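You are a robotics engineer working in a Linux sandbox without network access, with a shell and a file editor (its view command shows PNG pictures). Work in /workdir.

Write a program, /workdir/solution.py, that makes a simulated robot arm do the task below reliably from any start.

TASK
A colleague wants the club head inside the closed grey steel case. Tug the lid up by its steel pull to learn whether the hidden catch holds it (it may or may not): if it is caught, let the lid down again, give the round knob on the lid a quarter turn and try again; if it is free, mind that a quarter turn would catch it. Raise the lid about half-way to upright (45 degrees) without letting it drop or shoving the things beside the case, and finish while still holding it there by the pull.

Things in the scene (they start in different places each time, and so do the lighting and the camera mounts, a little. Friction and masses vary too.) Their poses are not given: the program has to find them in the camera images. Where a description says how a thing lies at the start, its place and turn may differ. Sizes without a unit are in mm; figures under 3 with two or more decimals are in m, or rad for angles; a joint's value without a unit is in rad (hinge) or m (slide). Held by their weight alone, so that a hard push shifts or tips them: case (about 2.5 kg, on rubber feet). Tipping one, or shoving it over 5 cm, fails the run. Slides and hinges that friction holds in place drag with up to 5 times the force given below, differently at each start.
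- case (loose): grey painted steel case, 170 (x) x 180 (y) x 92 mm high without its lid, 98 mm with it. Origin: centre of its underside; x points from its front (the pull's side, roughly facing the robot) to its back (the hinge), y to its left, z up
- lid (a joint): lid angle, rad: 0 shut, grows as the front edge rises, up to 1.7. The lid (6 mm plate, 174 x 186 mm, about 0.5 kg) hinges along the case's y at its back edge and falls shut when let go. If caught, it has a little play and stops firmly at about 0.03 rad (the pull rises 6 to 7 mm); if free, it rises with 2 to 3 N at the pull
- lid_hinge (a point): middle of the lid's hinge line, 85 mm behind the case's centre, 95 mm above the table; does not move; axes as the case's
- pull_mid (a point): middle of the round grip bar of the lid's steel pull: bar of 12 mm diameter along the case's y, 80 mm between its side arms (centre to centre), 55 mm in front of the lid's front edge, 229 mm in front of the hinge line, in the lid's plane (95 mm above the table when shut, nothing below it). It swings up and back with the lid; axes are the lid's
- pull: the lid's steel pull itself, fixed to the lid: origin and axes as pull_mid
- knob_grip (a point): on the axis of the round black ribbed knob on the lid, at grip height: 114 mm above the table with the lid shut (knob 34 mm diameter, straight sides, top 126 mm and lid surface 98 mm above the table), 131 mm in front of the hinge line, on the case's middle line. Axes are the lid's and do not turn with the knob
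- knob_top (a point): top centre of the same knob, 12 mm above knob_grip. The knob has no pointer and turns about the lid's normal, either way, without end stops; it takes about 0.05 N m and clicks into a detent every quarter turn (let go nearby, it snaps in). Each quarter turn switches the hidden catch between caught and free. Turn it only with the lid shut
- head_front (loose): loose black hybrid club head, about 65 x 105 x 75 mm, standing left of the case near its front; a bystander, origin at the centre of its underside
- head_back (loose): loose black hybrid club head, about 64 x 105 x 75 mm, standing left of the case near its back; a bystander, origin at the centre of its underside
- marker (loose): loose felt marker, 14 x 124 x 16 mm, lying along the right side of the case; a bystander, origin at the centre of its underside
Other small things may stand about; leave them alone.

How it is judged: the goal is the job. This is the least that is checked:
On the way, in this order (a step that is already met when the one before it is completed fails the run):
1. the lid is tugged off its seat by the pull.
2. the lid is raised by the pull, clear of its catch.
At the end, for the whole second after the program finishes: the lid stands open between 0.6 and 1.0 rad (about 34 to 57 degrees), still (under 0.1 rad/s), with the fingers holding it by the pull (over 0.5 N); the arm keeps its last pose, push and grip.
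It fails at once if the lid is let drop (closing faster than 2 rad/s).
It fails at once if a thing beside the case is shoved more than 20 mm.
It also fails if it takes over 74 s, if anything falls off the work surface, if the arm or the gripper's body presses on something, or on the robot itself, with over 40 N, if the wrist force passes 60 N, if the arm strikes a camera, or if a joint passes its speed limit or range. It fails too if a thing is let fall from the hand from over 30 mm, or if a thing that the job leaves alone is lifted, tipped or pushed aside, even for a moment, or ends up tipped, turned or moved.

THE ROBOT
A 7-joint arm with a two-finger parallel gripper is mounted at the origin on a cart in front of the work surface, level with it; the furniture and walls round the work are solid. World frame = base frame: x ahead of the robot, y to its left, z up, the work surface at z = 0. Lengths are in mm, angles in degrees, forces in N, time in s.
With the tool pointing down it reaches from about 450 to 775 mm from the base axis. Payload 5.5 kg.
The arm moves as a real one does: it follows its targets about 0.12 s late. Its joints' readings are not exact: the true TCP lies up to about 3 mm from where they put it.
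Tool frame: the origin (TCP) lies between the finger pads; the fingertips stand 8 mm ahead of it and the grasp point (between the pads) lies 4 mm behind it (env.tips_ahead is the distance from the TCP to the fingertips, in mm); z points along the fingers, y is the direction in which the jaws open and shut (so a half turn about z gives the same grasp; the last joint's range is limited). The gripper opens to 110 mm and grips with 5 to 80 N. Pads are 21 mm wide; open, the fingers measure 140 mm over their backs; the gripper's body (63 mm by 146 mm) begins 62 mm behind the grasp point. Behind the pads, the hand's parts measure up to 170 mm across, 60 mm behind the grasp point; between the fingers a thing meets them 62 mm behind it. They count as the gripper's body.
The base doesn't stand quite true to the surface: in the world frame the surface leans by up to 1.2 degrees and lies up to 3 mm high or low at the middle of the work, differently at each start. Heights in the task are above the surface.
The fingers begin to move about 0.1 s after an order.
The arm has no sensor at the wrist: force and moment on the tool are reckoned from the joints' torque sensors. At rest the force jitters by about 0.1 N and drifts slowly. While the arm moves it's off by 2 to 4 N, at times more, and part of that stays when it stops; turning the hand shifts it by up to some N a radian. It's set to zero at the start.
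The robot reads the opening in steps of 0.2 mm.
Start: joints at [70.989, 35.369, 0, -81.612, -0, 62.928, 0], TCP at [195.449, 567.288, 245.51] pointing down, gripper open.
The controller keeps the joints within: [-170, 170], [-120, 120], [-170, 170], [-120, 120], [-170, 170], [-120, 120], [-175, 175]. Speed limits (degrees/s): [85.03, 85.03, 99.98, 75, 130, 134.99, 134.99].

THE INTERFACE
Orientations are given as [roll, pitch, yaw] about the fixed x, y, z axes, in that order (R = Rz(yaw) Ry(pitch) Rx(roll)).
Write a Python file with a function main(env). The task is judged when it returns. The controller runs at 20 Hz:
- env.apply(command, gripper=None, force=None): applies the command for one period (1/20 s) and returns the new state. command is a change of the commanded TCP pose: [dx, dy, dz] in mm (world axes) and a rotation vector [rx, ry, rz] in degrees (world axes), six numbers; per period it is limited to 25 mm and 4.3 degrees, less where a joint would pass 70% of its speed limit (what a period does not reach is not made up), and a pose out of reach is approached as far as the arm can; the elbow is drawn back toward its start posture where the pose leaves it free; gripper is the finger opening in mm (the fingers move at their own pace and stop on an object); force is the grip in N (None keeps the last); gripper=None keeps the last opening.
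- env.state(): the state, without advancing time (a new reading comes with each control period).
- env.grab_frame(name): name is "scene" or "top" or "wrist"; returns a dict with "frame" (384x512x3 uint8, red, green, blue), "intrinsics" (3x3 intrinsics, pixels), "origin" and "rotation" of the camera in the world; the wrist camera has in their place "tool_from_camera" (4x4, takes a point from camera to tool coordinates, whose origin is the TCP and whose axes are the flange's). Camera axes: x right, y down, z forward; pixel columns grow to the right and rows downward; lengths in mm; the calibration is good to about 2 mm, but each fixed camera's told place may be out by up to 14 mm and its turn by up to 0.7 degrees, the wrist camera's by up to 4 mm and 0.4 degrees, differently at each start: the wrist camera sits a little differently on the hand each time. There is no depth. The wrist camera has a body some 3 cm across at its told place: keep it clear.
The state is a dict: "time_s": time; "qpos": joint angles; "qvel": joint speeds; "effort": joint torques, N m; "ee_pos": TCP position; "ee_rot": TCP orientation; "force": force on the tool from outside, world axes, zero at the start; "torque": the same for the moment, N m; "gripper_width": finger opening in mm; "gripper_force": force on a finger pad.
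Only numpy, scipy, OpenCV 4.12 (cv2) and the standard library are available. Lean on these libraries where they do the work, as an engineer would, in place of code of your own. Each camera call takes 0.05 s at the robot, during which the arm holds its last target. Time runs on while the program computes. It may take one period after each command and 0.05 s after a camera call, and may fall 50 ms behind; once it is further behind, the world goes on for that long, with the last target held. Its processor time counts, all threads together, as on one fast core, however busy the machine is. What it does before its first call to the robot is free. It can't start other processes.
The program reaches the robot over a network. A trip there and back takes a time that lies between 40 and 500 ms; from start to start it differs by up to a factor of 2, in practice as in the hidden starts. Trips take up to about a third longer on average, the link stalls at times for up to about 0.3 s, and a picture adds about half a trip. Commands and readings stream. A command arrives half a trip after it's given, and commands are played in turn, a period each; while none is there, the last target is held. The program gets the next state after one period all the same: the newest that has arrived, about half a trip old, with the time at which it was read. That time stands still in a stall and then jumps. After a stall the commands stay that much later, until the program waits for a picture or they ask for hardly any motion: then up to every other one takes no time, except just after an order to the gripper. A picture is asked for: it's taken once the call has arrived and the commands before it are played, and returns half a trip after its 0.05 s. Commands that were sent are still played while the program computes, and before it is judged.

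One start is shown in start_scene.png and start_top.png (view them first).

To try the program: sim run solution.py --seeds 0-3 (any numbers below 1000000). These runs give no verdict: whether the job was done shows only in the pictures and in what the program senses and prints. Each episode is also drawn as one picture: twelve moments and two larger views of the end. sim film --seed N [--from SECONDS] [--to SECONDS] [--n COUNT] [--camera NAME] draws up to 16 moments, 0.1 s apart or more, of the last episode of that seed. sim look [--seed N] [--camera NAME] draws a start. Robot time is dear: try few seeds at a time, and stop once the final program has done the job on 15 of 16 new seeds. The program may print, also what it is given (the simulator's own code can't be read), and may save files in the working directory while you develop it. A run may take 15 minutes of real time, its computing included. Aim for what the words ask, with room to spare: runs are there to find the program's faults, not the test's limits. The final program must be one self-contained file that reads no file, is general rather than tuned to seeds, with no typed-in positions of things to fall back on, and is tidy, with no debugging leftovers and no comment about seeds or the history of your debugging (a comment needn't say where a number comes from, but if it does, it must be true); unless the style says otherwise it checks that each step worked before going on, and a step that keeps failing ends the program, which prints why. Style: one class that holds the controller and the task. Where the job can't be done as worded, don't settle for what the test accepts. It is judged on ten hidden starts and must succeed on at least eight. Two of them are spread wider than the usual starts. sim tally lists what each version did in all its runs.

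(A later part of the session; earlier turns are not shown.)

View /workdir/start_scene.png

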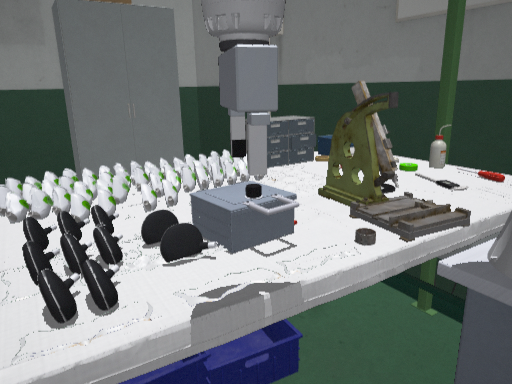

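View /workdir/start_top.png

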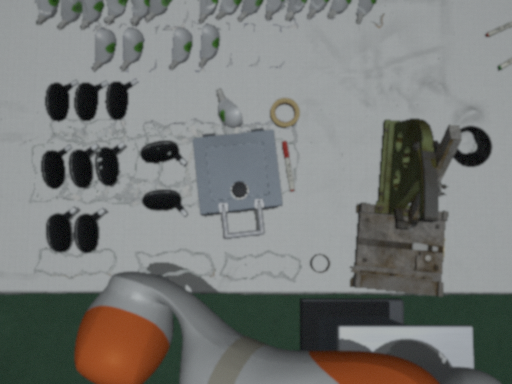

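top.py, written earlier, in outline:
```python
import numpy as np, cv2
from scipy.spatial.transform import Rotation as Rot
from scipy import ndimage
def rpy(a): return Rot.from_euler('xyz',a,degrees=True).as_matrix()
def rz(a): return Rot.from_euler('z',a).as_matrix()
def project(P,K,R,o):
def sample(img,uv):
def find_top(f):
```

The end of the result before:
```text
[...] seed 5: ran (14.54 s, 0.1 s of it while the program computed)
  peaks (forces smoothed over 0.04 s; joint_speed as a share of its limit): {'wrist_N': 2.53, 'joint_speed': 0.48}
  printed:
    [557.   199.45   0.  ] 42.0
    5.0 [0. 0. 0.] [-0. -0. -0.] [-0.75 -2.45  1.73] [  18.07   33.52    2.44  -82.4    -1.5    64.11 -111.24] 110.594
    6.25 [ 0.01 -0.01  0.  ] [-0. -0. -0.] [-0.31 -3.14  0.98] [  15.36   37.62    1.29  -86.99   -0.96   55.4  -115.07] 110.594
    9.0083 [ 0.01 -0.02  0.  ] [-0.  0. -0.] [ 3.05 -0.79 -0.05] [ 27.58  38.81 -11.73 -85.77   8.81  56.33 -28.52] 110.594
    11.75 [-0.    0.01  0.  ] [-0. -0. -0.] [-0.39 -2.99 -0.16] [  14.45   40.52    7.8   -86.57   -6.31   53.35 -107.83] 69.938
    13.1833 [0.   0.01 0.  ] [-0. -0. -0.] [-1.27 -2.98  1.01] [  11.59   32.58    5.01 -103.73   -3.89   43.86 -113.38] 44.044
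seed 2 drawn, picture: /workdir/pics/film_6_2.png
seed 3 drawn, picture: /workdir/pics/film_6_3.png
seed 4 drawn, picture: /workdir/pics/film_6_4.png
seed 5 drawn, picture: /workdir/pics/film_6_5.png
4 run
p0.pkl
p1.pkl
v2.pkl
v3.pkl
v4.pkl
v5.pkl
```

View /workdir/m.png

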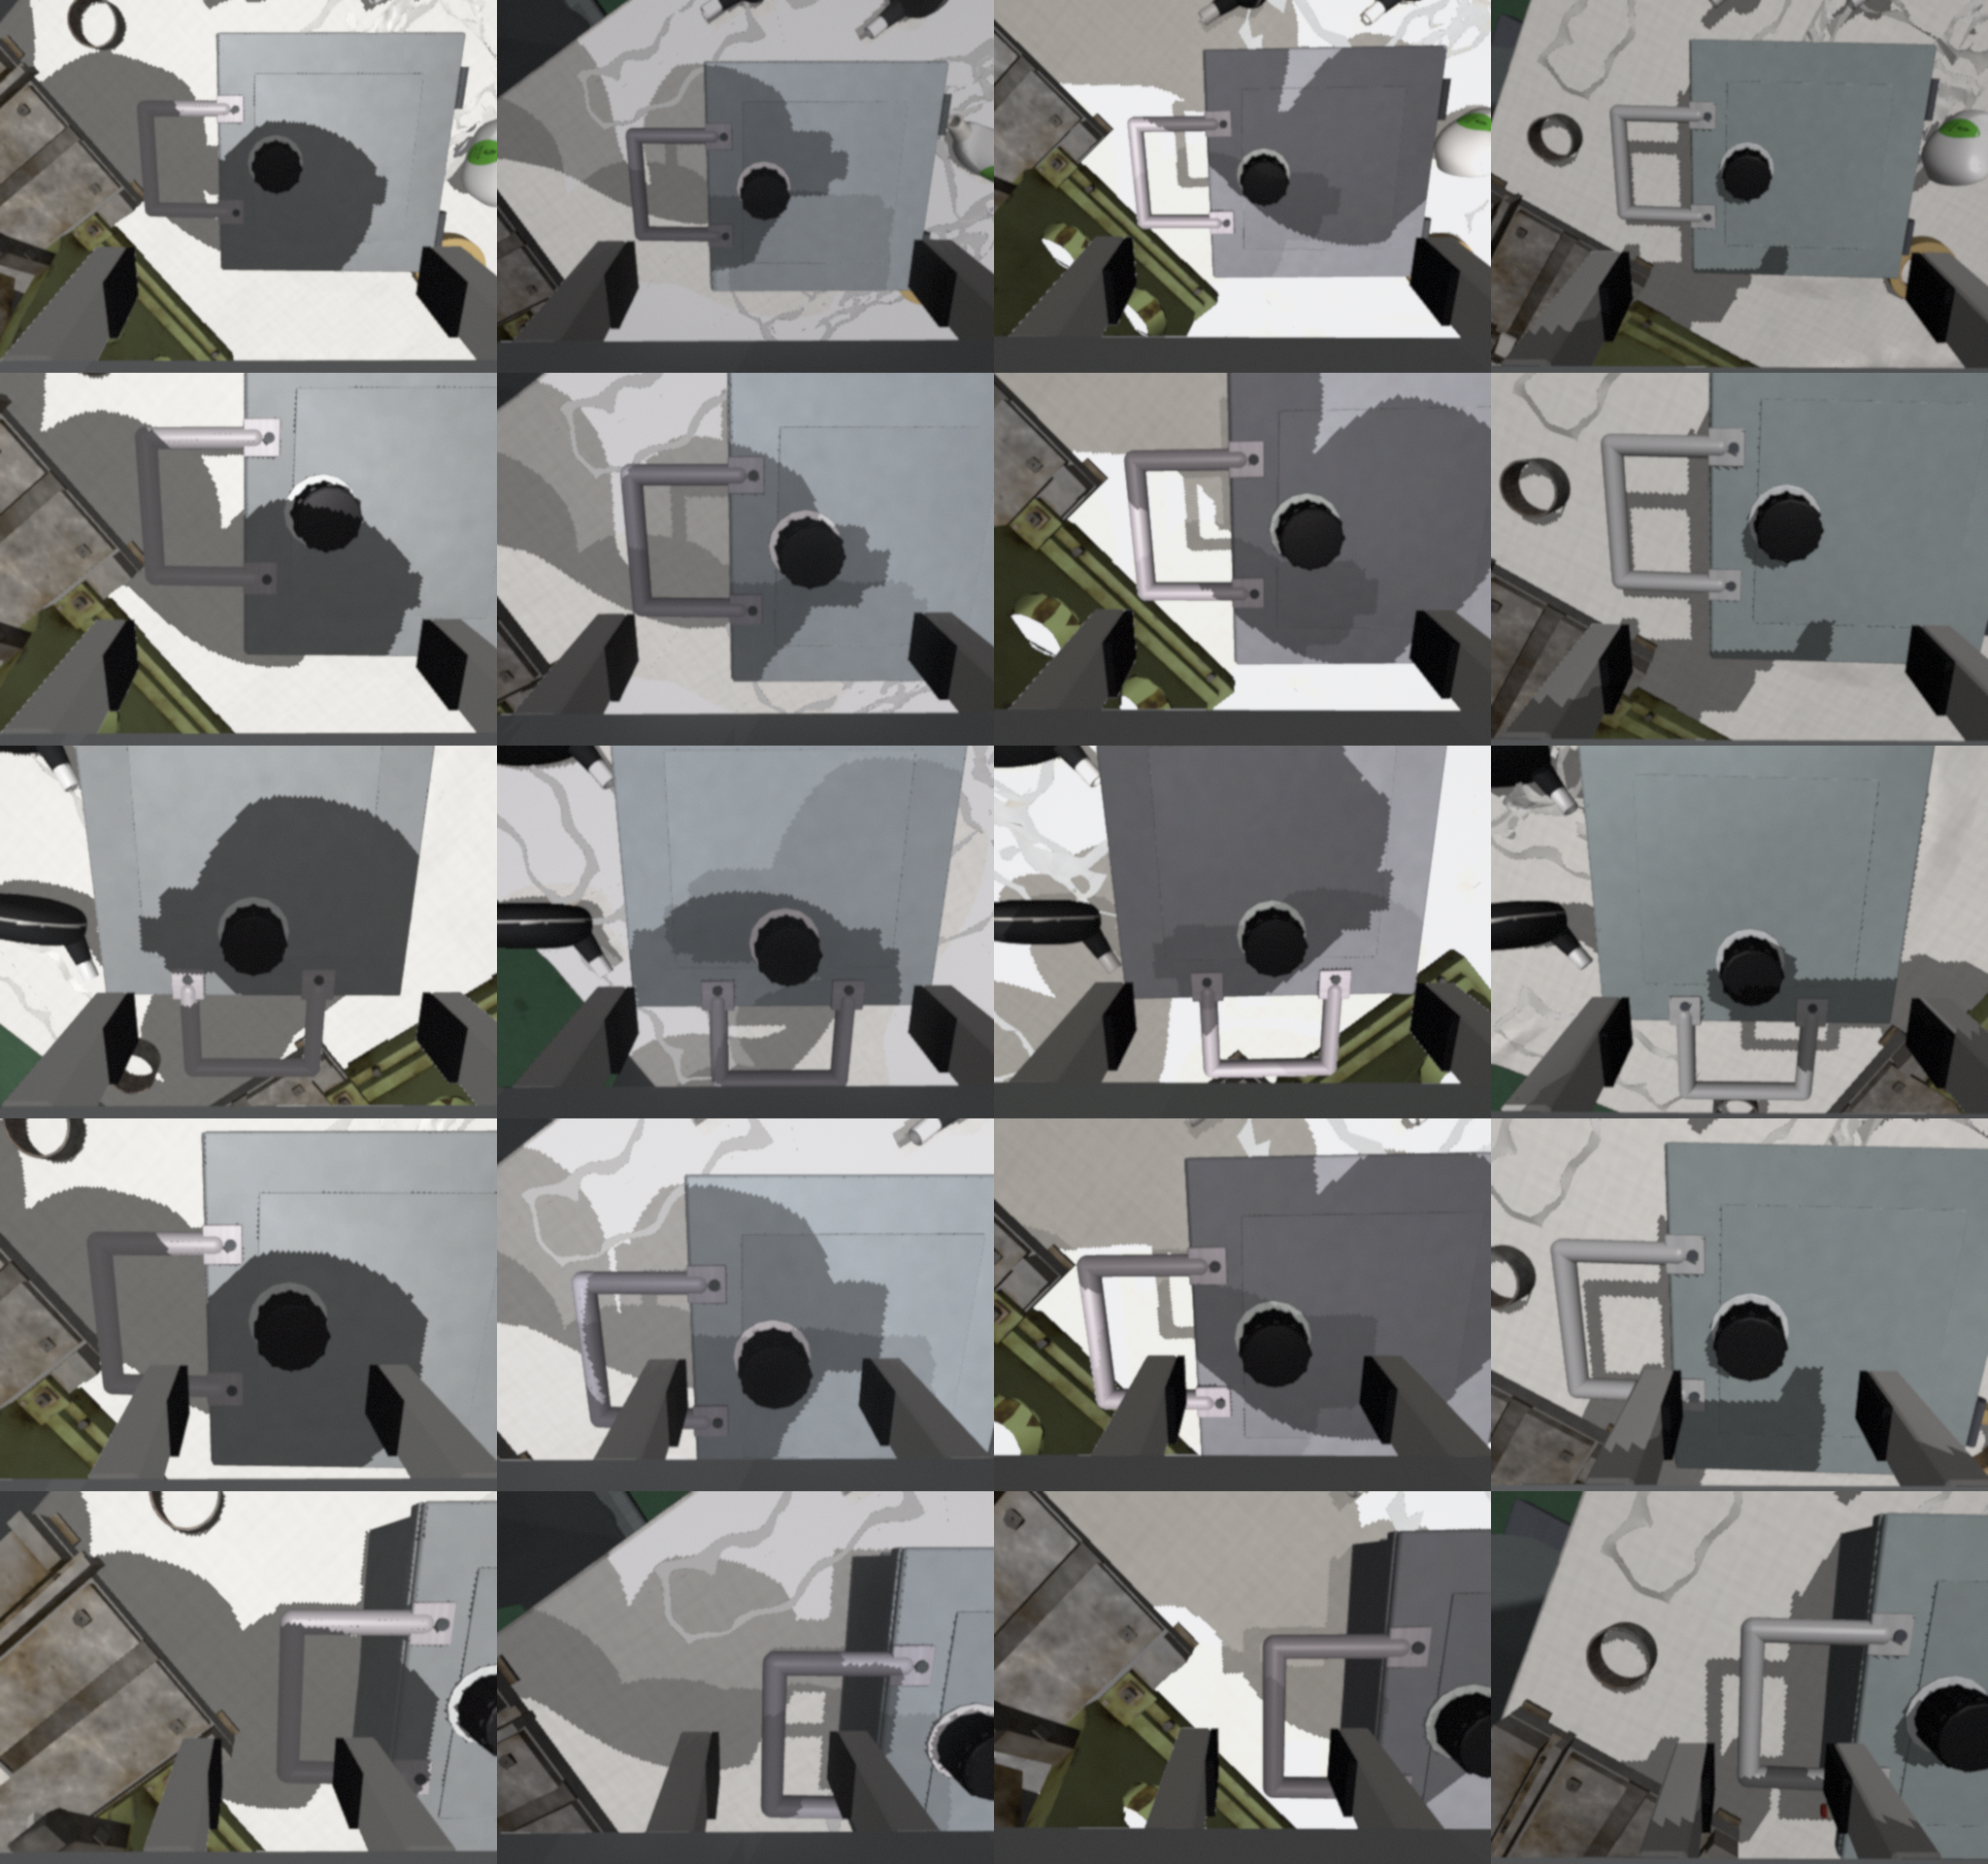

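```bash
cd /workdir; cat > vis.py <<'E'
import numpy as np, cv2, pickle, glob, time, sys
from scipy.spatial.transform import Rotation as Rot
from scipy.optimize import least_squares
from top import rpy, rz, project, sample, find_top
import top
np.set_printoptions(precision=2,suppress=True,linewidth=160)
G=dict(a=10.5,t=4.,z0=-24.,z1=8.,kr=17.,br=6.,ar=6.,hw=93.,fx=-89.,bx=85.,bar=-144.,barz=95.,kz=126.,ay=40.)
def seg(a,b,n,m=.12):
    a,b=np.array(a,float),np.array(b,float); t=np.linspace(m,1-m,n)[:,None]
    return a+t*(b-a), np.tile((b-a)/np.linalg.norm(b-a),(n,1))
def pad_edges(w,g):
    out=[]
    for s in (1,-1):
        i,o=s*w/2,s*(w/2+g['t']); a,z0,z1=g['a'],g['z0'],g['z1']
        V=[(-a,o,z1),(-a,i,z1),(a,i,z1),(a,i,z0),(a,o,z0),(-a,o,z0)]
        if s<0: V=V[::-1]
        for k in range(6):
            p,q=V[k],V[(k+1)%6]
            out.append(seg(p,q,2 if p[1]!=q[1] else 6,.35 if p[1]!=q[1] else .15))
    return np.concatenate([o[0] for o in out]),np.concatenate([o[1] for o in out])
def case_edges(c,g):
    E=[];hw,fx,bx=g['hw'],g['fx'],g['bx']
    if c[0]>fx-10:
        E+=[seg((fx,a,98),(fx,b,98),6) for a,b in ((-93,-52),(-28,28),(52,93))]
    E.append(seg((bx,-93,98),(bx,93,98),16))
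    for s in (1,-1):
        if s*c[1]<103: E.append(seg((fx,s*hw,98),(bx,s*hw,98),18,.04))
    for a,b,r,n in (((g['bar'],-40,g['barz']),(g['bar'],40,g['barz']),g['br'],12),((-138,g['ay'],g['barz']),(-92,g['ay'],g['barz']),g['ar'],6),((-138,-g['ay'],g['barz']),(-92,-g['ay'],g['barz']),g['ar'],6)):
        p,t=seg(a,b,n); sd=np.cross(t,p-c); sd/=np.linalg.norm(sd,axis=1)[:,None]
        E+=[(p+r*sd,t),(p-r*sd,t)]
    an=np.arctan2(-c[1],-46-c[0])+np.linspace(-1.4,1.4,20)
    E.append((np.c_[-46+g['kr']*np.cos(an),g['kr']*np.sin(an),0*an+g['kz']],np.c_[-np.sin(an),np.cos(an),0*an]))
    return np.concatenate([e[0] for e in E]),np.concatenate([e[1] for e in E])
def campose(f,x):
    T=f['tool_from_camera']
    return T[:3,:3]@Rot.from_rotvec(x[9:12],degrees=True).as_matrix(),T[:3,3]+x[6:9]
def cam_in_case(f,s,x):
    R,o=campose(f,x); H=rpy(s['ee_rot']); C=rpy(x[3:6])
    return C.T@H@R, C.T@(H@o+s['ee_pos']-x[:3])
def normals(P,T,K,R,o):
    uv=project(P,K,R,o); t=project(P+T,K,R,o)-uv; t/=np.linalg.norm(t,axis=1)[:,None]
    return uv,np.c_[-t[:,1],t[:,0]]
def search(img,uv,n,reach,signed):
    d=np.arange(-reach-1.5,reach+1.6,.5); t=np.c_[n[:,1],-n[:,0]]
    pr=sum(sample(img,uv[:,None]+d[None,:,None]*n[:,None]+k*t[:,None]) for k in (-1.5,0,1.5))/3
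    g=pr[:,4:]-pr[:,:-4]; d=d[2:-2]
    g=np.maximum(signed*g.mean(2),0) if signed else np.linalg.norm(g,axis=2)/3**.5
    pk=(g[:,1:-1]>=g[:,:-2])&(g[:,1:-1]>g[:,2:])
    i=(pk*np.sqrt(g[:,1:-1])*np.exp(-.5*(d[1:-1]/reach)**2)).argmax(1)+1; r=np.arange(len(uv))
    a,b,c=g[r,i-1],g[r,i],g[r,i+1]
    off=d[i]+.25*(a-c)/np.minimum(a-2*b+c,-1e-6)
    return uv+off[:,None]*n, pk[r,i-1]&(b>4)
def pad_shift(f,s,x):
    uv,n=normals(*pad_edges(s['gripper_width'],G),f['intrinsics'],*campose(f,x))
    g=np.log(f['frame'].astype(np.float32).mean(2)+15)
    sh=np.mgrid[-22:23,-22:23].reshape(2,-1).T
    e=np.clip(sample(g,uv+sh[:,None]+SG*2.5*n)-sample(g,uv+sh[:,None]-SG*2.5*n),-.6,.6).mean(1)
    return sh[e.argmax()],e.max()
SG=1
def fit(views,x,free=(),reaches=(9,5,3,2.5),pads=True):
    g=dict(G); x=np.r_[x,[g[k] for k in free]]
    for reach in reaches:
        obs=[]
        for f,s in views:
            K=f['intrinsics']; img=f['frame'].astype(np.float32)
            P,T=pad_edges(s['gripper_width'],g); uv,n=normals(P,T,K,*campose(f,x)); q,ok=search(img,uv,n,min(reach,4),SG)
            padobs=(P,q,n,ok&pads)
            topv=uv[:,1].min()-8; l=uv[uv[:,0]<uv[:,0].mean(),0].max()+8; r=uv[uv[:,0]>uv[:,0].mean(),0].min()-8; bot=uv[:,1].max()-10
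            R,o=cam_in_case(f,s,x); P,T=case_edges(o,g); uv,n=normals(P,T,K,R,o); q,ok=search(img,uv,n,reach,0)
            vis=(uv[:,0]>8)&(uv[:,0]<504)&(uv[:,1]>8)&((uv[:,1]<topv)|((uv[:,0]>l)&(uv[:,0]<r)&(uv[:,1]<bot)))
            obs.append((padobs,(P,q,n,ok&vis),o,vis))
        def res(x,split=False):
            g.update(zip(free,x[12:])); out=[]
            for (f,s),(a,b,o,_) in zip(views,obs):
                Pa=pad_edges(s['gripper_width'],g)[0] if free else a[0]; Pb=case_edges(o,g)[0] if free else b[0]
                out.append(((project(Pa,f['intrinsics'],*campose(f,x))-a[1])*a[2]).sum(1)[a[3]])
                out.append(((project(Pb,f['intrinsics'],*cam_in_case(f,s,x))-b[1])*b[2]).sum(1)[b[3]])
            if split: return out
            return np.concatenate(out+[x[3:5]/1.5,x[6:9]/6,x[9:12]/.5])
        x=least_squares(res,x,loss='soft_l1' if reach>4 else 'cauchy',f_scale=.6,max_nfev=10).x
    r=res(x,True)
    return x,[(round(float((abs(a)<1).sum()/n),2)) for a,n in zip(r,sum([[len(o[0][0]),o[3].sum()] for o in obs],[]))],obs,g
def init(d):
    f,s=d['views'][1]; x=np.zeros(12)
    sh,e=pad_shift(f,s,x); T=f['tool_from_camera']
    x[6:9]=-T[:3,:3]@np.r_[sh,0]*150/400
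    R,o=campose(f,x);H=rpy(s['ee_rot'])
    c=find_top(dict(frame=f['frame'],intrinsics=f['intrinsics'],rotation=Rot.from_matrix(H@R).as_euler('xyz',degrees=True),origin=H@o+s['ee_pos']))
    print(sh,e,[(round(float(a[0]),1),round(float(a[1]),2),round(float(a[4]),1)) for a in c])
    _,_,k,yaw,_=c[0]
    x[:3]=k+rz(yaw)@[46,0,0]; x[5]=np.degrees(yaw)
    return x
if __name__=='__main__':
    cols=[]
    for p in sorted(glob.glob('data/v*')):
        d=pickle.load(open(p,'rb')); V=d['views'][1:]
        x0=init(d); print('init',x0)
        t=time.time();x1,q,_,_=fit(V[:1],x0); print('one ',x1,q,time.time()-t)
        x,q,obs,g=fit(V,x1); print('all ',x,q)
        x2,q,_,_=fit([V[0],V[3],V[4]],x1); print('3   ',x2,q)
        x2,q,_,_=fit(V,x,pads=False); print('nopd',x2,q)
        fr=('t','z0','a','kr','br','ar','hw','bx','bar','barz','ay')
        x2,q,_,g=fit(V,x,fr); print('free',x2[:12],q,dict(zip(fr,x2[12:].round(2).tolist())))
        ims=[]
        for (f,s),o in zip(V,obs):
            im=cv2.resize(f['frame'],None,fx=2,fy=2,interpolation=cv2.INTER_CUBIC)
            for P,cp in ((o[0][0],campose(f,x)),(o[1][0][o[3]],cam_in_case(f,s,x))):
                for u in project(P,f['intrinsics'],*cp): cv2.circle(im,tuple(np.round(u*2+.5).astype(int)),1,(255,0,0),-1)
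            ims.append(im)
        cols.append(np.hstack([ims[0],ims[4]]))
    cv2.imwrite('m.png',np.vstack(cols[:2])[...,::-1])
E
python3 vis.py 2>&1 | grep -v -i -e warn -e results
```

View /workdir/m.png

```text
[-22 -12] 0.10040934 [(19.5, 0.5, 6.7)]
init [526.92 282.07   0.     0.     0.    45.     4.3   -8.25  -1.32   0.     0.     0.  ]
one  [530.94 288.29   6.95  -0.87  -2.54  46.98   3.4   -3.26  -3.38  -0.07   1.56   0.05] [0.21, 0.9] 0.09521818161010742
all  [527.09 283.97   4.73  -0.8   -0.97  46.45   4.21  -7.71  -3.35   0.16   0.1    0.16] [0.16, 0.91, 0.07, 0.78, 0.12, 0.1, 0.05, 0.83, 0.04, 0.69]
3    [526.02 283.79   4.11  -1.15  -0.66  47.12   3.71  -7.01  -2.83   0.13   0.18  -0.51] [0.14, 0.89, 0.11, 0.86, 0.04, 0.87]
nopd [528.37 279.96   0.9   -1.04  -0.59  47.04   8.22  -6.15  -0.01   0.15   0.15  -0.44] [0.0, 0.89, 0.0, 0.71, 0.0, 0.5, 0.0, 0.85, 0.0, 0.87]
free [528.3  280.09  -1.18  -0.77  -0.74  46.94   7.74  -6.42   0.89   0.05   0.12  -0.47] [0.12, 0.95, 0.14, 0.89, 0.12, 0.47, 0.02, 0.8, 0.09, 0.85] {'t': 0.96, 'z0': -20.66, 'a': 9.54, 'kr': 17.1, 'br': 6.0, 'ar': 5.95, 'hw': 93.4, 'bx': 86.48, 'bar': -143.44, 'barz': 97.45, 'ay': 40.17}
[21 -2] 0.062599525 [(19.5, 0.45, 6.7)]
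init [441.8  395.45   0.     0.     0.    55.5    0.72   7.88  -0.22   0.     0.     0.  ]
one  [440.14 396.26   2.43  -0.14   0.25  57.47   0.92   8.38  -0.07  -0.11   0.13  -0.1 ] [0.12, 0.96] 0.06013226509094238
all  [441.85 395.3   -0.7   -0.33   0.41  57.49   3.14   7.64   2.4   -0.01   0.08  -0.09] [0.05, 0.93, 0.07, 0.83, 0.04, 0.19, 0.09, 0.93, 0.12, 0.73]
3    [440.55 396.2    1.2   -0.42   0.69  57.58   1.8    6.93   0.51   0.05   0.01  -0.24] [0.11, 0.95, 0.09, 0.88, 0.14, 0.9]
nopd [445.34 393.59   1.44  -0.16   0.63  57.57   7.83   6.53  -0.     0.09   0.01  -0.21] [0.0, 0.96, 0.0, 0.78, 0.0, 0.28, 0.0, 0.89, 0.0, 0.89]
free [444.79 393.23  -8.04   0.05   0.84  57.31   7.09   6.08   8.17   0.03  -0.07  -0.2 ] [0.09, 0.96, 0.05, 0.95, 0.05, 0.39, 0.07, 0.88, 0.18, 0.94] {'t': 3.03, 'z0': -24.56, 'a': 9.41, 'kr': 17.08, 'br': 5.94, 'ar': 6.05, 'hw': 93.44, 'bx': 86.43, 'bar': -143.44, 'barz': 96.89, 'ay': 40.19}
[-15  -7] 0.091633834 [(18.3, 0.49, 7.6)]
init [603.05 234.56   0.     0.     0.    42.     2.51  -5.62  -0.77   0.     0.     0.  ]
one  [602.32 237.48  -2.27   0.66  -0.65  43.7    2.07  -6.05  -1.29  -0.06   0.01  -0.59] [0.14, 0.94] 0.08025097846984863
all  [601.93 237.81  -2.04   0.38  -0.34  43.84   1.82  -6.14  -2.1    0.05   0.08  -0.69] [0.09, 0.93, 0.07, 0.83, 0.05, 0.23, 0.12, 0.92, 0.09, 0.9]
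3    [601.72 236.76  -2.43   0.34  -0.33  43.84   2.27  -5.25  -1.39   0.02   0.07  -0.71] [0.11, 0.95, 0.09, 0.9, 0.09, 0.98]
nopd [602.08 239.2   -4.31   0.28  -0.18  43.82   0.58  -7.79  -0.     0.04   0.    -0.7 ] [0.0, 0.92, 0.0, 0.81, 0.0, 0.25, 0.0, 0.9, 0.0, 0.88]
free [602.04 239.35   0.75   0.53  -0.45  43.56  -0.06  -7.38  -5.89  -0.07   0.07  -0.56] [0.18, 0.98, 0.16, 0.96, 0.11, 0.24, 0.12, 0.94, 0.11, 1.0] {'t': 7.27, 'z0': -25.8, 'a': 10.77, 'kr': 17.04, 'br': 5.87, 'ar': 5.95, 'hw': 93.37, 'bx': 86.4, 'bar': -143.44, 'barz': 97.27, 'ay': 40.14}
[-22   4] 0.082340315 [(19.6, 0.64, 4.6), (4.4, 0.06, 4.2), (3.8, 0.08, 3.7)]
init [518.28 305.11   0.     0.     0.    25.5   -1.43  -8.25   0.43   0.     0.     0.  ]
one  [521.66 309.24  -0.45   0.65  -1.08  25.47  -1.74  -8.97   0.53   0.01   0.07   0.38] [0.25, 0.78] 0.10813665390014648
all  [517.49 309.49  -1.86   0.43   0.04  26.55  -2.94  -9.11   0.8    0.07  -0.25  -0.83] [0.23, 0.73, 0.21, 0.65, 0.07, 0.15, 0.3, 0.87, 0.14, 0.93]
3    [517.89 308.62  -2.61   0.26  -0.07  26.56  -2.63  -8.67   1.88  -0.02  -0.2   -0.83] [0.23, 0.75, 0.29, 0.87, 0.18, 0.82]
nopd [522.09 309.03  -1.07   0.33   0.06  26.43  -1.02 -13.19   0.01  -0.    -0.29  -0.7 ] [0.0, 0.74, 0.0, 0.69, 0.0, 0.24, 0.0, 0.86, 0.0, 0.86]
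free [521.17 312.94   0.1    0.96  -2.01  26.46  -3.62  -9.33   0.22   0.05  -0.17  -0.85] [0.25, 0.8, 0.18, 0.79, 0.09, 0.24, 0.29, 0.87, 0.14, 0.84] {'t': 3.61, 'z0': -24.19, 'a': 10.91, 'kr': 16.73, 'br': 6.1, 'ar': 5.94, 'hw': 92.92, 'bx': 82.87, 'bar': -144.68, 'barz': 99.19, 'ay': 39.95}
```

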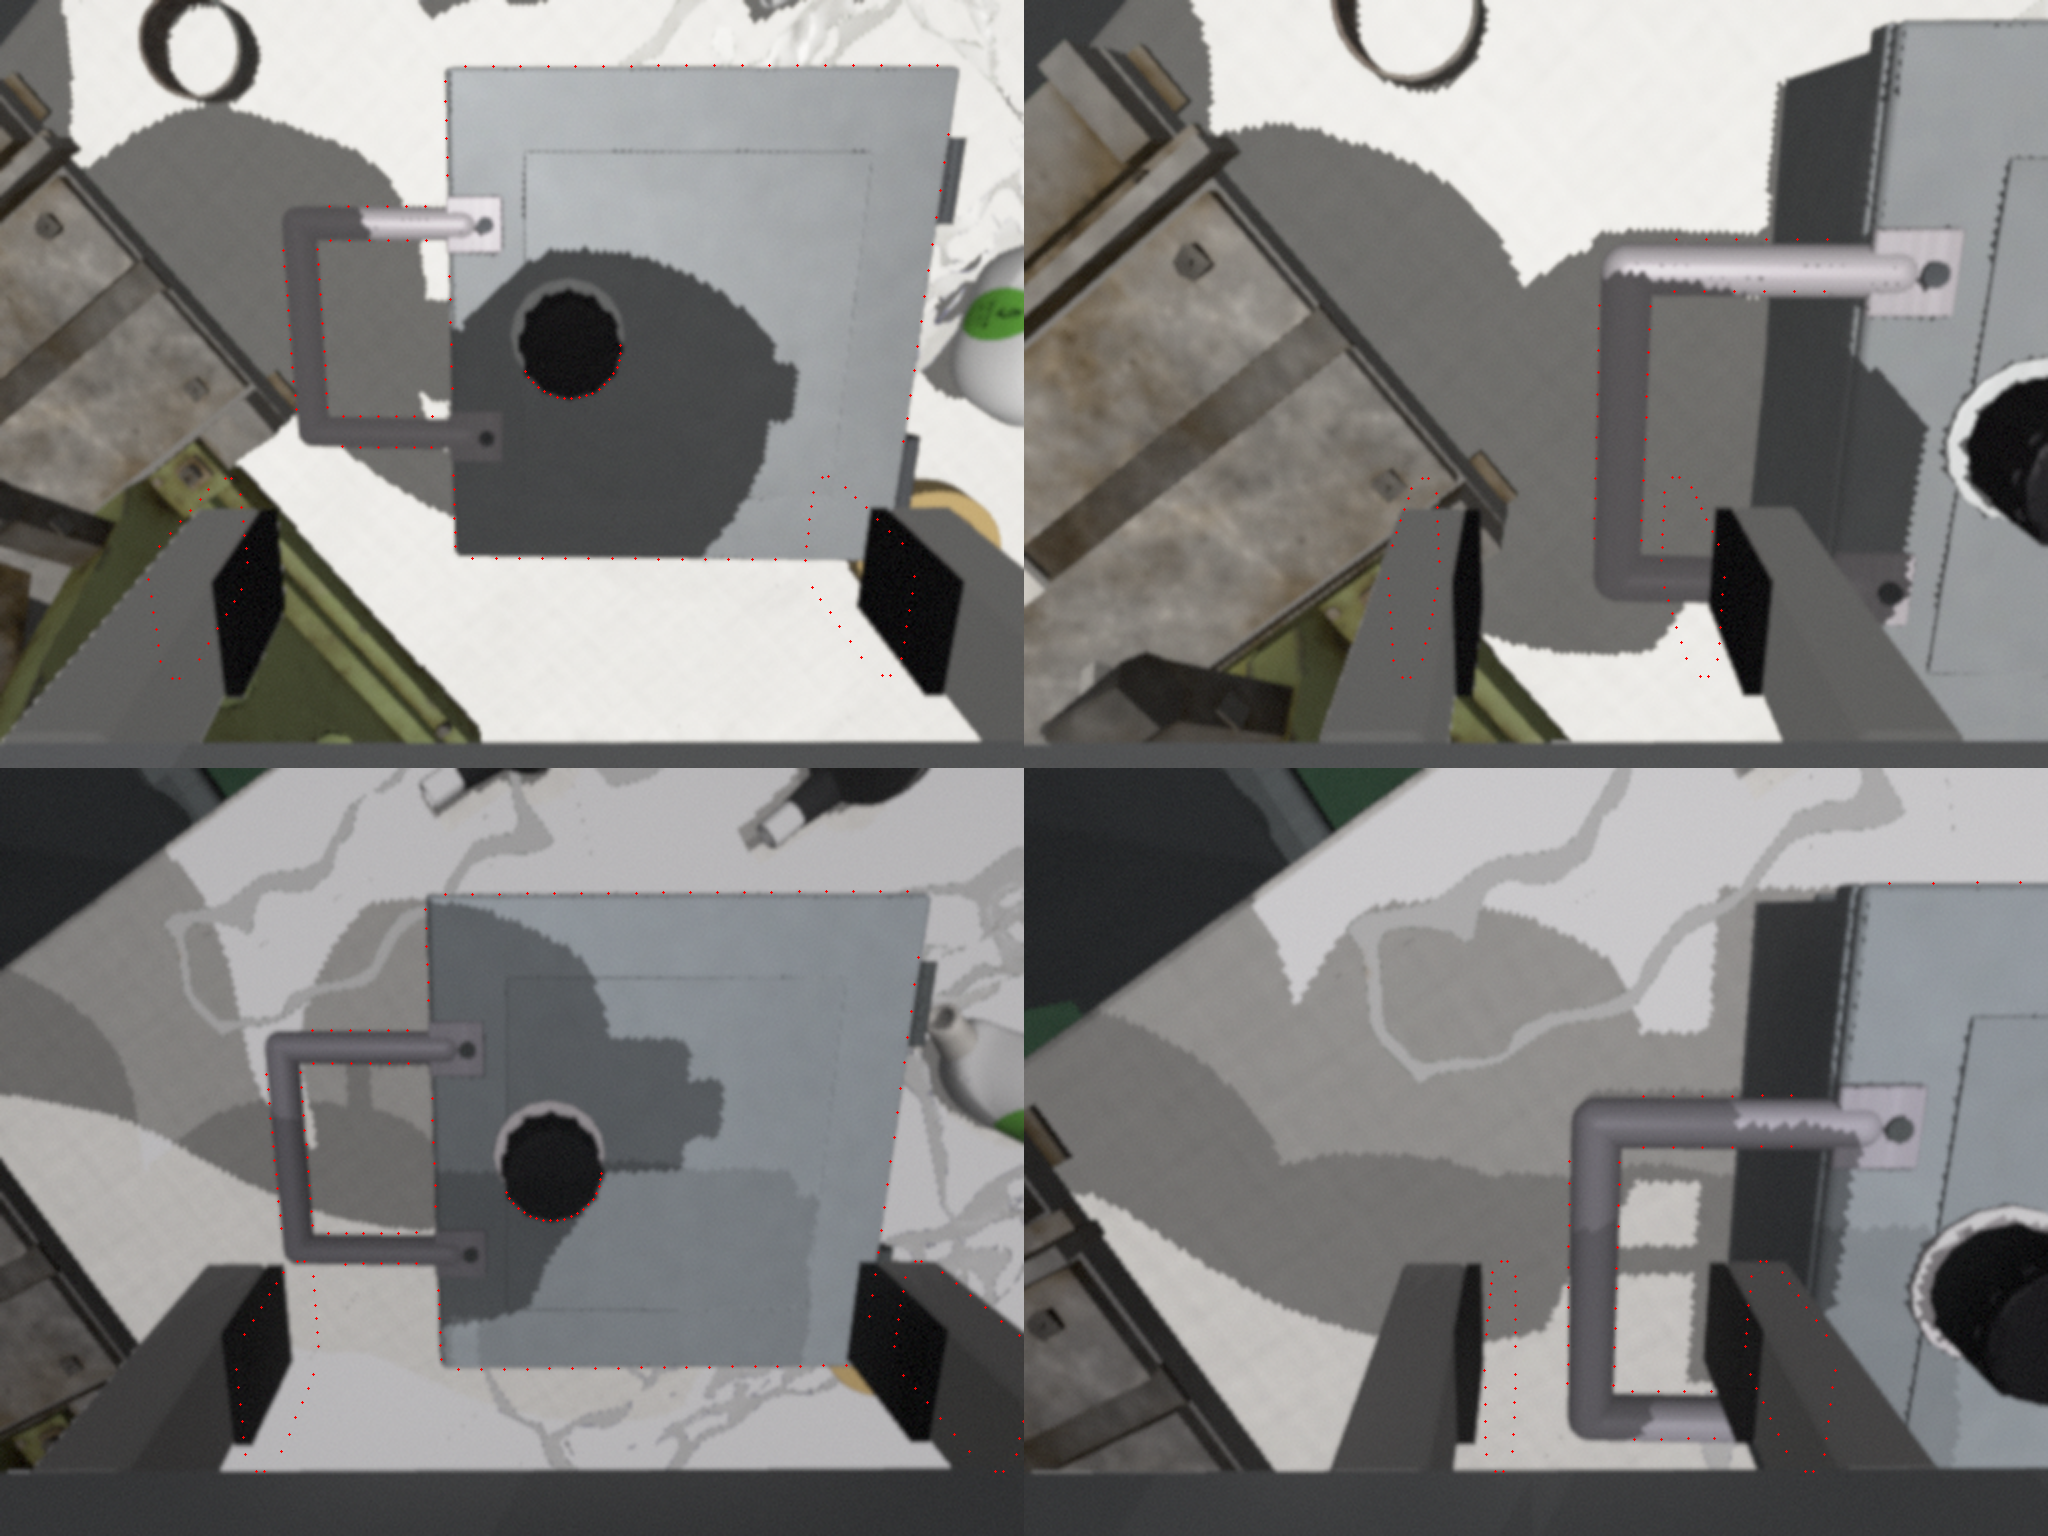

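```bash
cd /workdir; sed -i 's/^SG=1/SG=-1/; s/z0=-24./z0=-18./; s/bx=85\./bx=86./' vis.py; python3 vis.py 2>&1 | grep -v -i -e warn -e results
```

View /workdir/m.png

```text
[2 2] 0.5236152 [(19.4, 0.51, 6.7)]
init [516.77 279.12   0.     0.     0.    45.    -0.72   0.75   0.22   0.     0.     0.  ]
one  [515.59 277.16  -1.    -1.     0.01  46.07  -1.28  -1.29   0.79  -0.04  -0.8    0.26] [0.61, 0.9] 0.06888198852539062
all  [518.29 279.24  -0.47  -1.34  -0.64  46.63  -1.38   1.68   1.42  -0.23   0.21  -0.04] [0.59, 0.9, 0.55, 0.81, 0.54, 0.64, 0.27, 0.67, 0.39, 0.7]
3    [516.47 280.1    0.11  -1.05  -0.5   47.02  -0.62   2.31   0.67   0.14   0.27  -0.38] [0.43, 0.93, 0.45, 0.89, 0.3, 0.88]
nopd [517.82 279.66   0.58  -0.8   -0.45  47.12   1.48   1.49  -0.     0.21   0.25  -0.5 ] [0.0, 0.94, 0.0, 0.7, 0.0, 0.88, 0.0, 0.9, 0.0, 0.88]
free [518.43 279.76  -3.31  -0.64  -0.85  46.53   0.77   1.28   2.94   0.13   0.2   -0.  ] [1.0, 0.93, 0.98, 0.91, 1.0, 0.94, 1.0, 0.88, 0.98, 0.65] {'t': 2.71, 'z0': -18.36, 'a': 10.35, 'kr': 17.05, 'br': 6.01, 'ar': 5.97, 'hw': 93.45, 'bx': 86.72, 'bar': -143.63, 'barz': 97.18, 'ay': 40.25}
[ 0 -4] 0.41742644 [(19.6, 0.46, 6.6)]
init [446.57 401.54   0.     0.     0.    55.5    1.43   0.    -0.44   0.     0.     0.  ]
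one  [443.31 401.81   4.92  -0.53   0.58  57.13  -0.88   0.93  -3.38  -0.17   0.05   0.23] [0.57, 0.96] 0.06385517120361328
all  [443.91 401.73   3.79  -0.58   0.67  57.19  -0.44   0.46  -2.59  -0.22   0.04   0.18] [0.57, 0.92, 0.57, 0.83, 0.57, 0.77, 0.59, 0.85, 0.43, 0.77]
3    [442.19 401.84   4.83  -0.46   0.82  57.45  -0.37   1.19  -3.69   0.01   0.05  -0.08] [0.5, 0.97, 0.25, 0.91, 0.52, 0.86]
nopd [443.25 401.95   1.05  -0.17   0.8   57.54   1.46   0.56  -0.     0.1    0.06  -0.21] [0.0, 0.96, 0.0, 0.75, 0.0, 0.94, 0.0, 0.88, 0.0, 0.88]
free [443.12 401.73   1.81   0.16   0.68  57.01   0.89   0.83  -1.94   0.06   0.09   0.19] [1.0, 0.96, 1.0, 0.94, 1.0, 0.96, 1.0, 0.96, 1.0, 0.58] {'t': 2.86, 'z0': -18.32, 'a': 10.41, 'kr': 17.05, 'br': 5.93, 'ar': 6.02, 'hw': 93.61, 'bx': 86.96, 'bar': -143.61, 'barz': 96.53, 'ay': 40.25}
[ 5 -7] 0.52295196 [(18.5, 0.48, 7.7)]
init [597.4  229.56   0.     0.     0.    42.     2.51   1.88  -0.77   0.     0.     0.  ]
one  [593.41 226.83  -2.87   0.07   0.72  42.67   0.73  -1.86  -2.55  -0.25  -1.35   0.08] [0.68, 0.96] 0.07360649108886719
all  [597.01 230.29  -2.26  -0.25  -0.21  43.53   0.94   2.32  -1.96  -0.31   0.06  -0.32] [0.57, 0.94, 0.59, 0.87, 0.5, 0.56, 0.23, 0.81, 0.38, 0.78]
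3    [595.56 231.22  -1.87   0.1   -0.13  43.8    1.65   2.91  -2.44  -0.     0.12  -0.62] [0.48, 0.97, 0.43, 0.96, 0.34, 0.93]
nopd [597.   230.84  -4.44   0.35  -0.13  43.83   3.59   1.83  -0.     0.05   0.08  -0.71] [0.0, 0.97, 0.0, 0.83, 0.0, 0.94, 0.0, 0.96, 0.0, 0.91]
free [597.33 231.02  -5.08   0.61  -0.57  43.27   2.95   1.93  -0.25  -0.01   0.06  -0.26] [0.96, 0.98, 0.95, 0.94, 0.98, 0.95, 1.0, 0.96, 1.0, 0.65] {'t': 2.72, 'z0': -18.3, 'a': 10.35, 'kr': 17.06, 'br': 5.89, 'ar': 5.95, 'hw': 93.49, 'bx': 86.46, 'bar': -143.55, 'barz': 97.57, 'ay': 40.22}
[ 3 10] 0.5267981 [(19.8, 0.64, 4.5), (4.6, 0.07, 3.8), (3.7, 0.09, 3.1)]
init [508.9  302.99   0.     0.     0.    25.5   -3.59   1.12   1.1    0.     0.     0.  ]
one  [508.66 304.58  -0.17   0.16  -0.2   25.82  -4.66   0.54  -0.92  -0.12  -0.38  -0.12] [0.54, 0.79] 0.06947779655456543
all  [509.02 303.55   0.06  -0.43   0.01  26.16  -4.75   1.04  -0.72  -0.27  -0.28  -0.38] [0.5, 0.74, 0.5, 0.64, 0.5, 0.57, 0.23, 0.92, 0.48, 0.73]
3    [508.43 304.73   0.06   0.01   0.03  26.34  -4.34   1.56  -1.01  -0.07  -0.15  -0.51] [0.5, 0.76, 0.29, 0.9, 0.34, 0.79]
nopd [509.91 304.07  -0.71   0.25  -0.18  26.54  -2.26   1.29   0.01  -0.03  -0.04  -0.77] [0.0, 0.78, 0.0, 0.69, 0.0, 0.91, 0.0, 0.92, 0.0, 0.83]
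free [510.93 304.99  -1.35   0.53  -0.89  26.01  -2.95   0.9    0.87  -0.05  -0.19  -0.27] [1.0, 0.76, 1.0, 0.64, 1.0, 0.96, 1.0, 0.86, 1.0, 0.65] {'t': 2.78, 'z0': -18.39, 'a': 10.35, 'kr': 16.7, 'br': 6.0, 'ar': 6.03, 'hw': 93.09, 'bx': 84.76, 'bar': -144.18, 'barz': 97.14, 'ay': 40.14}
```

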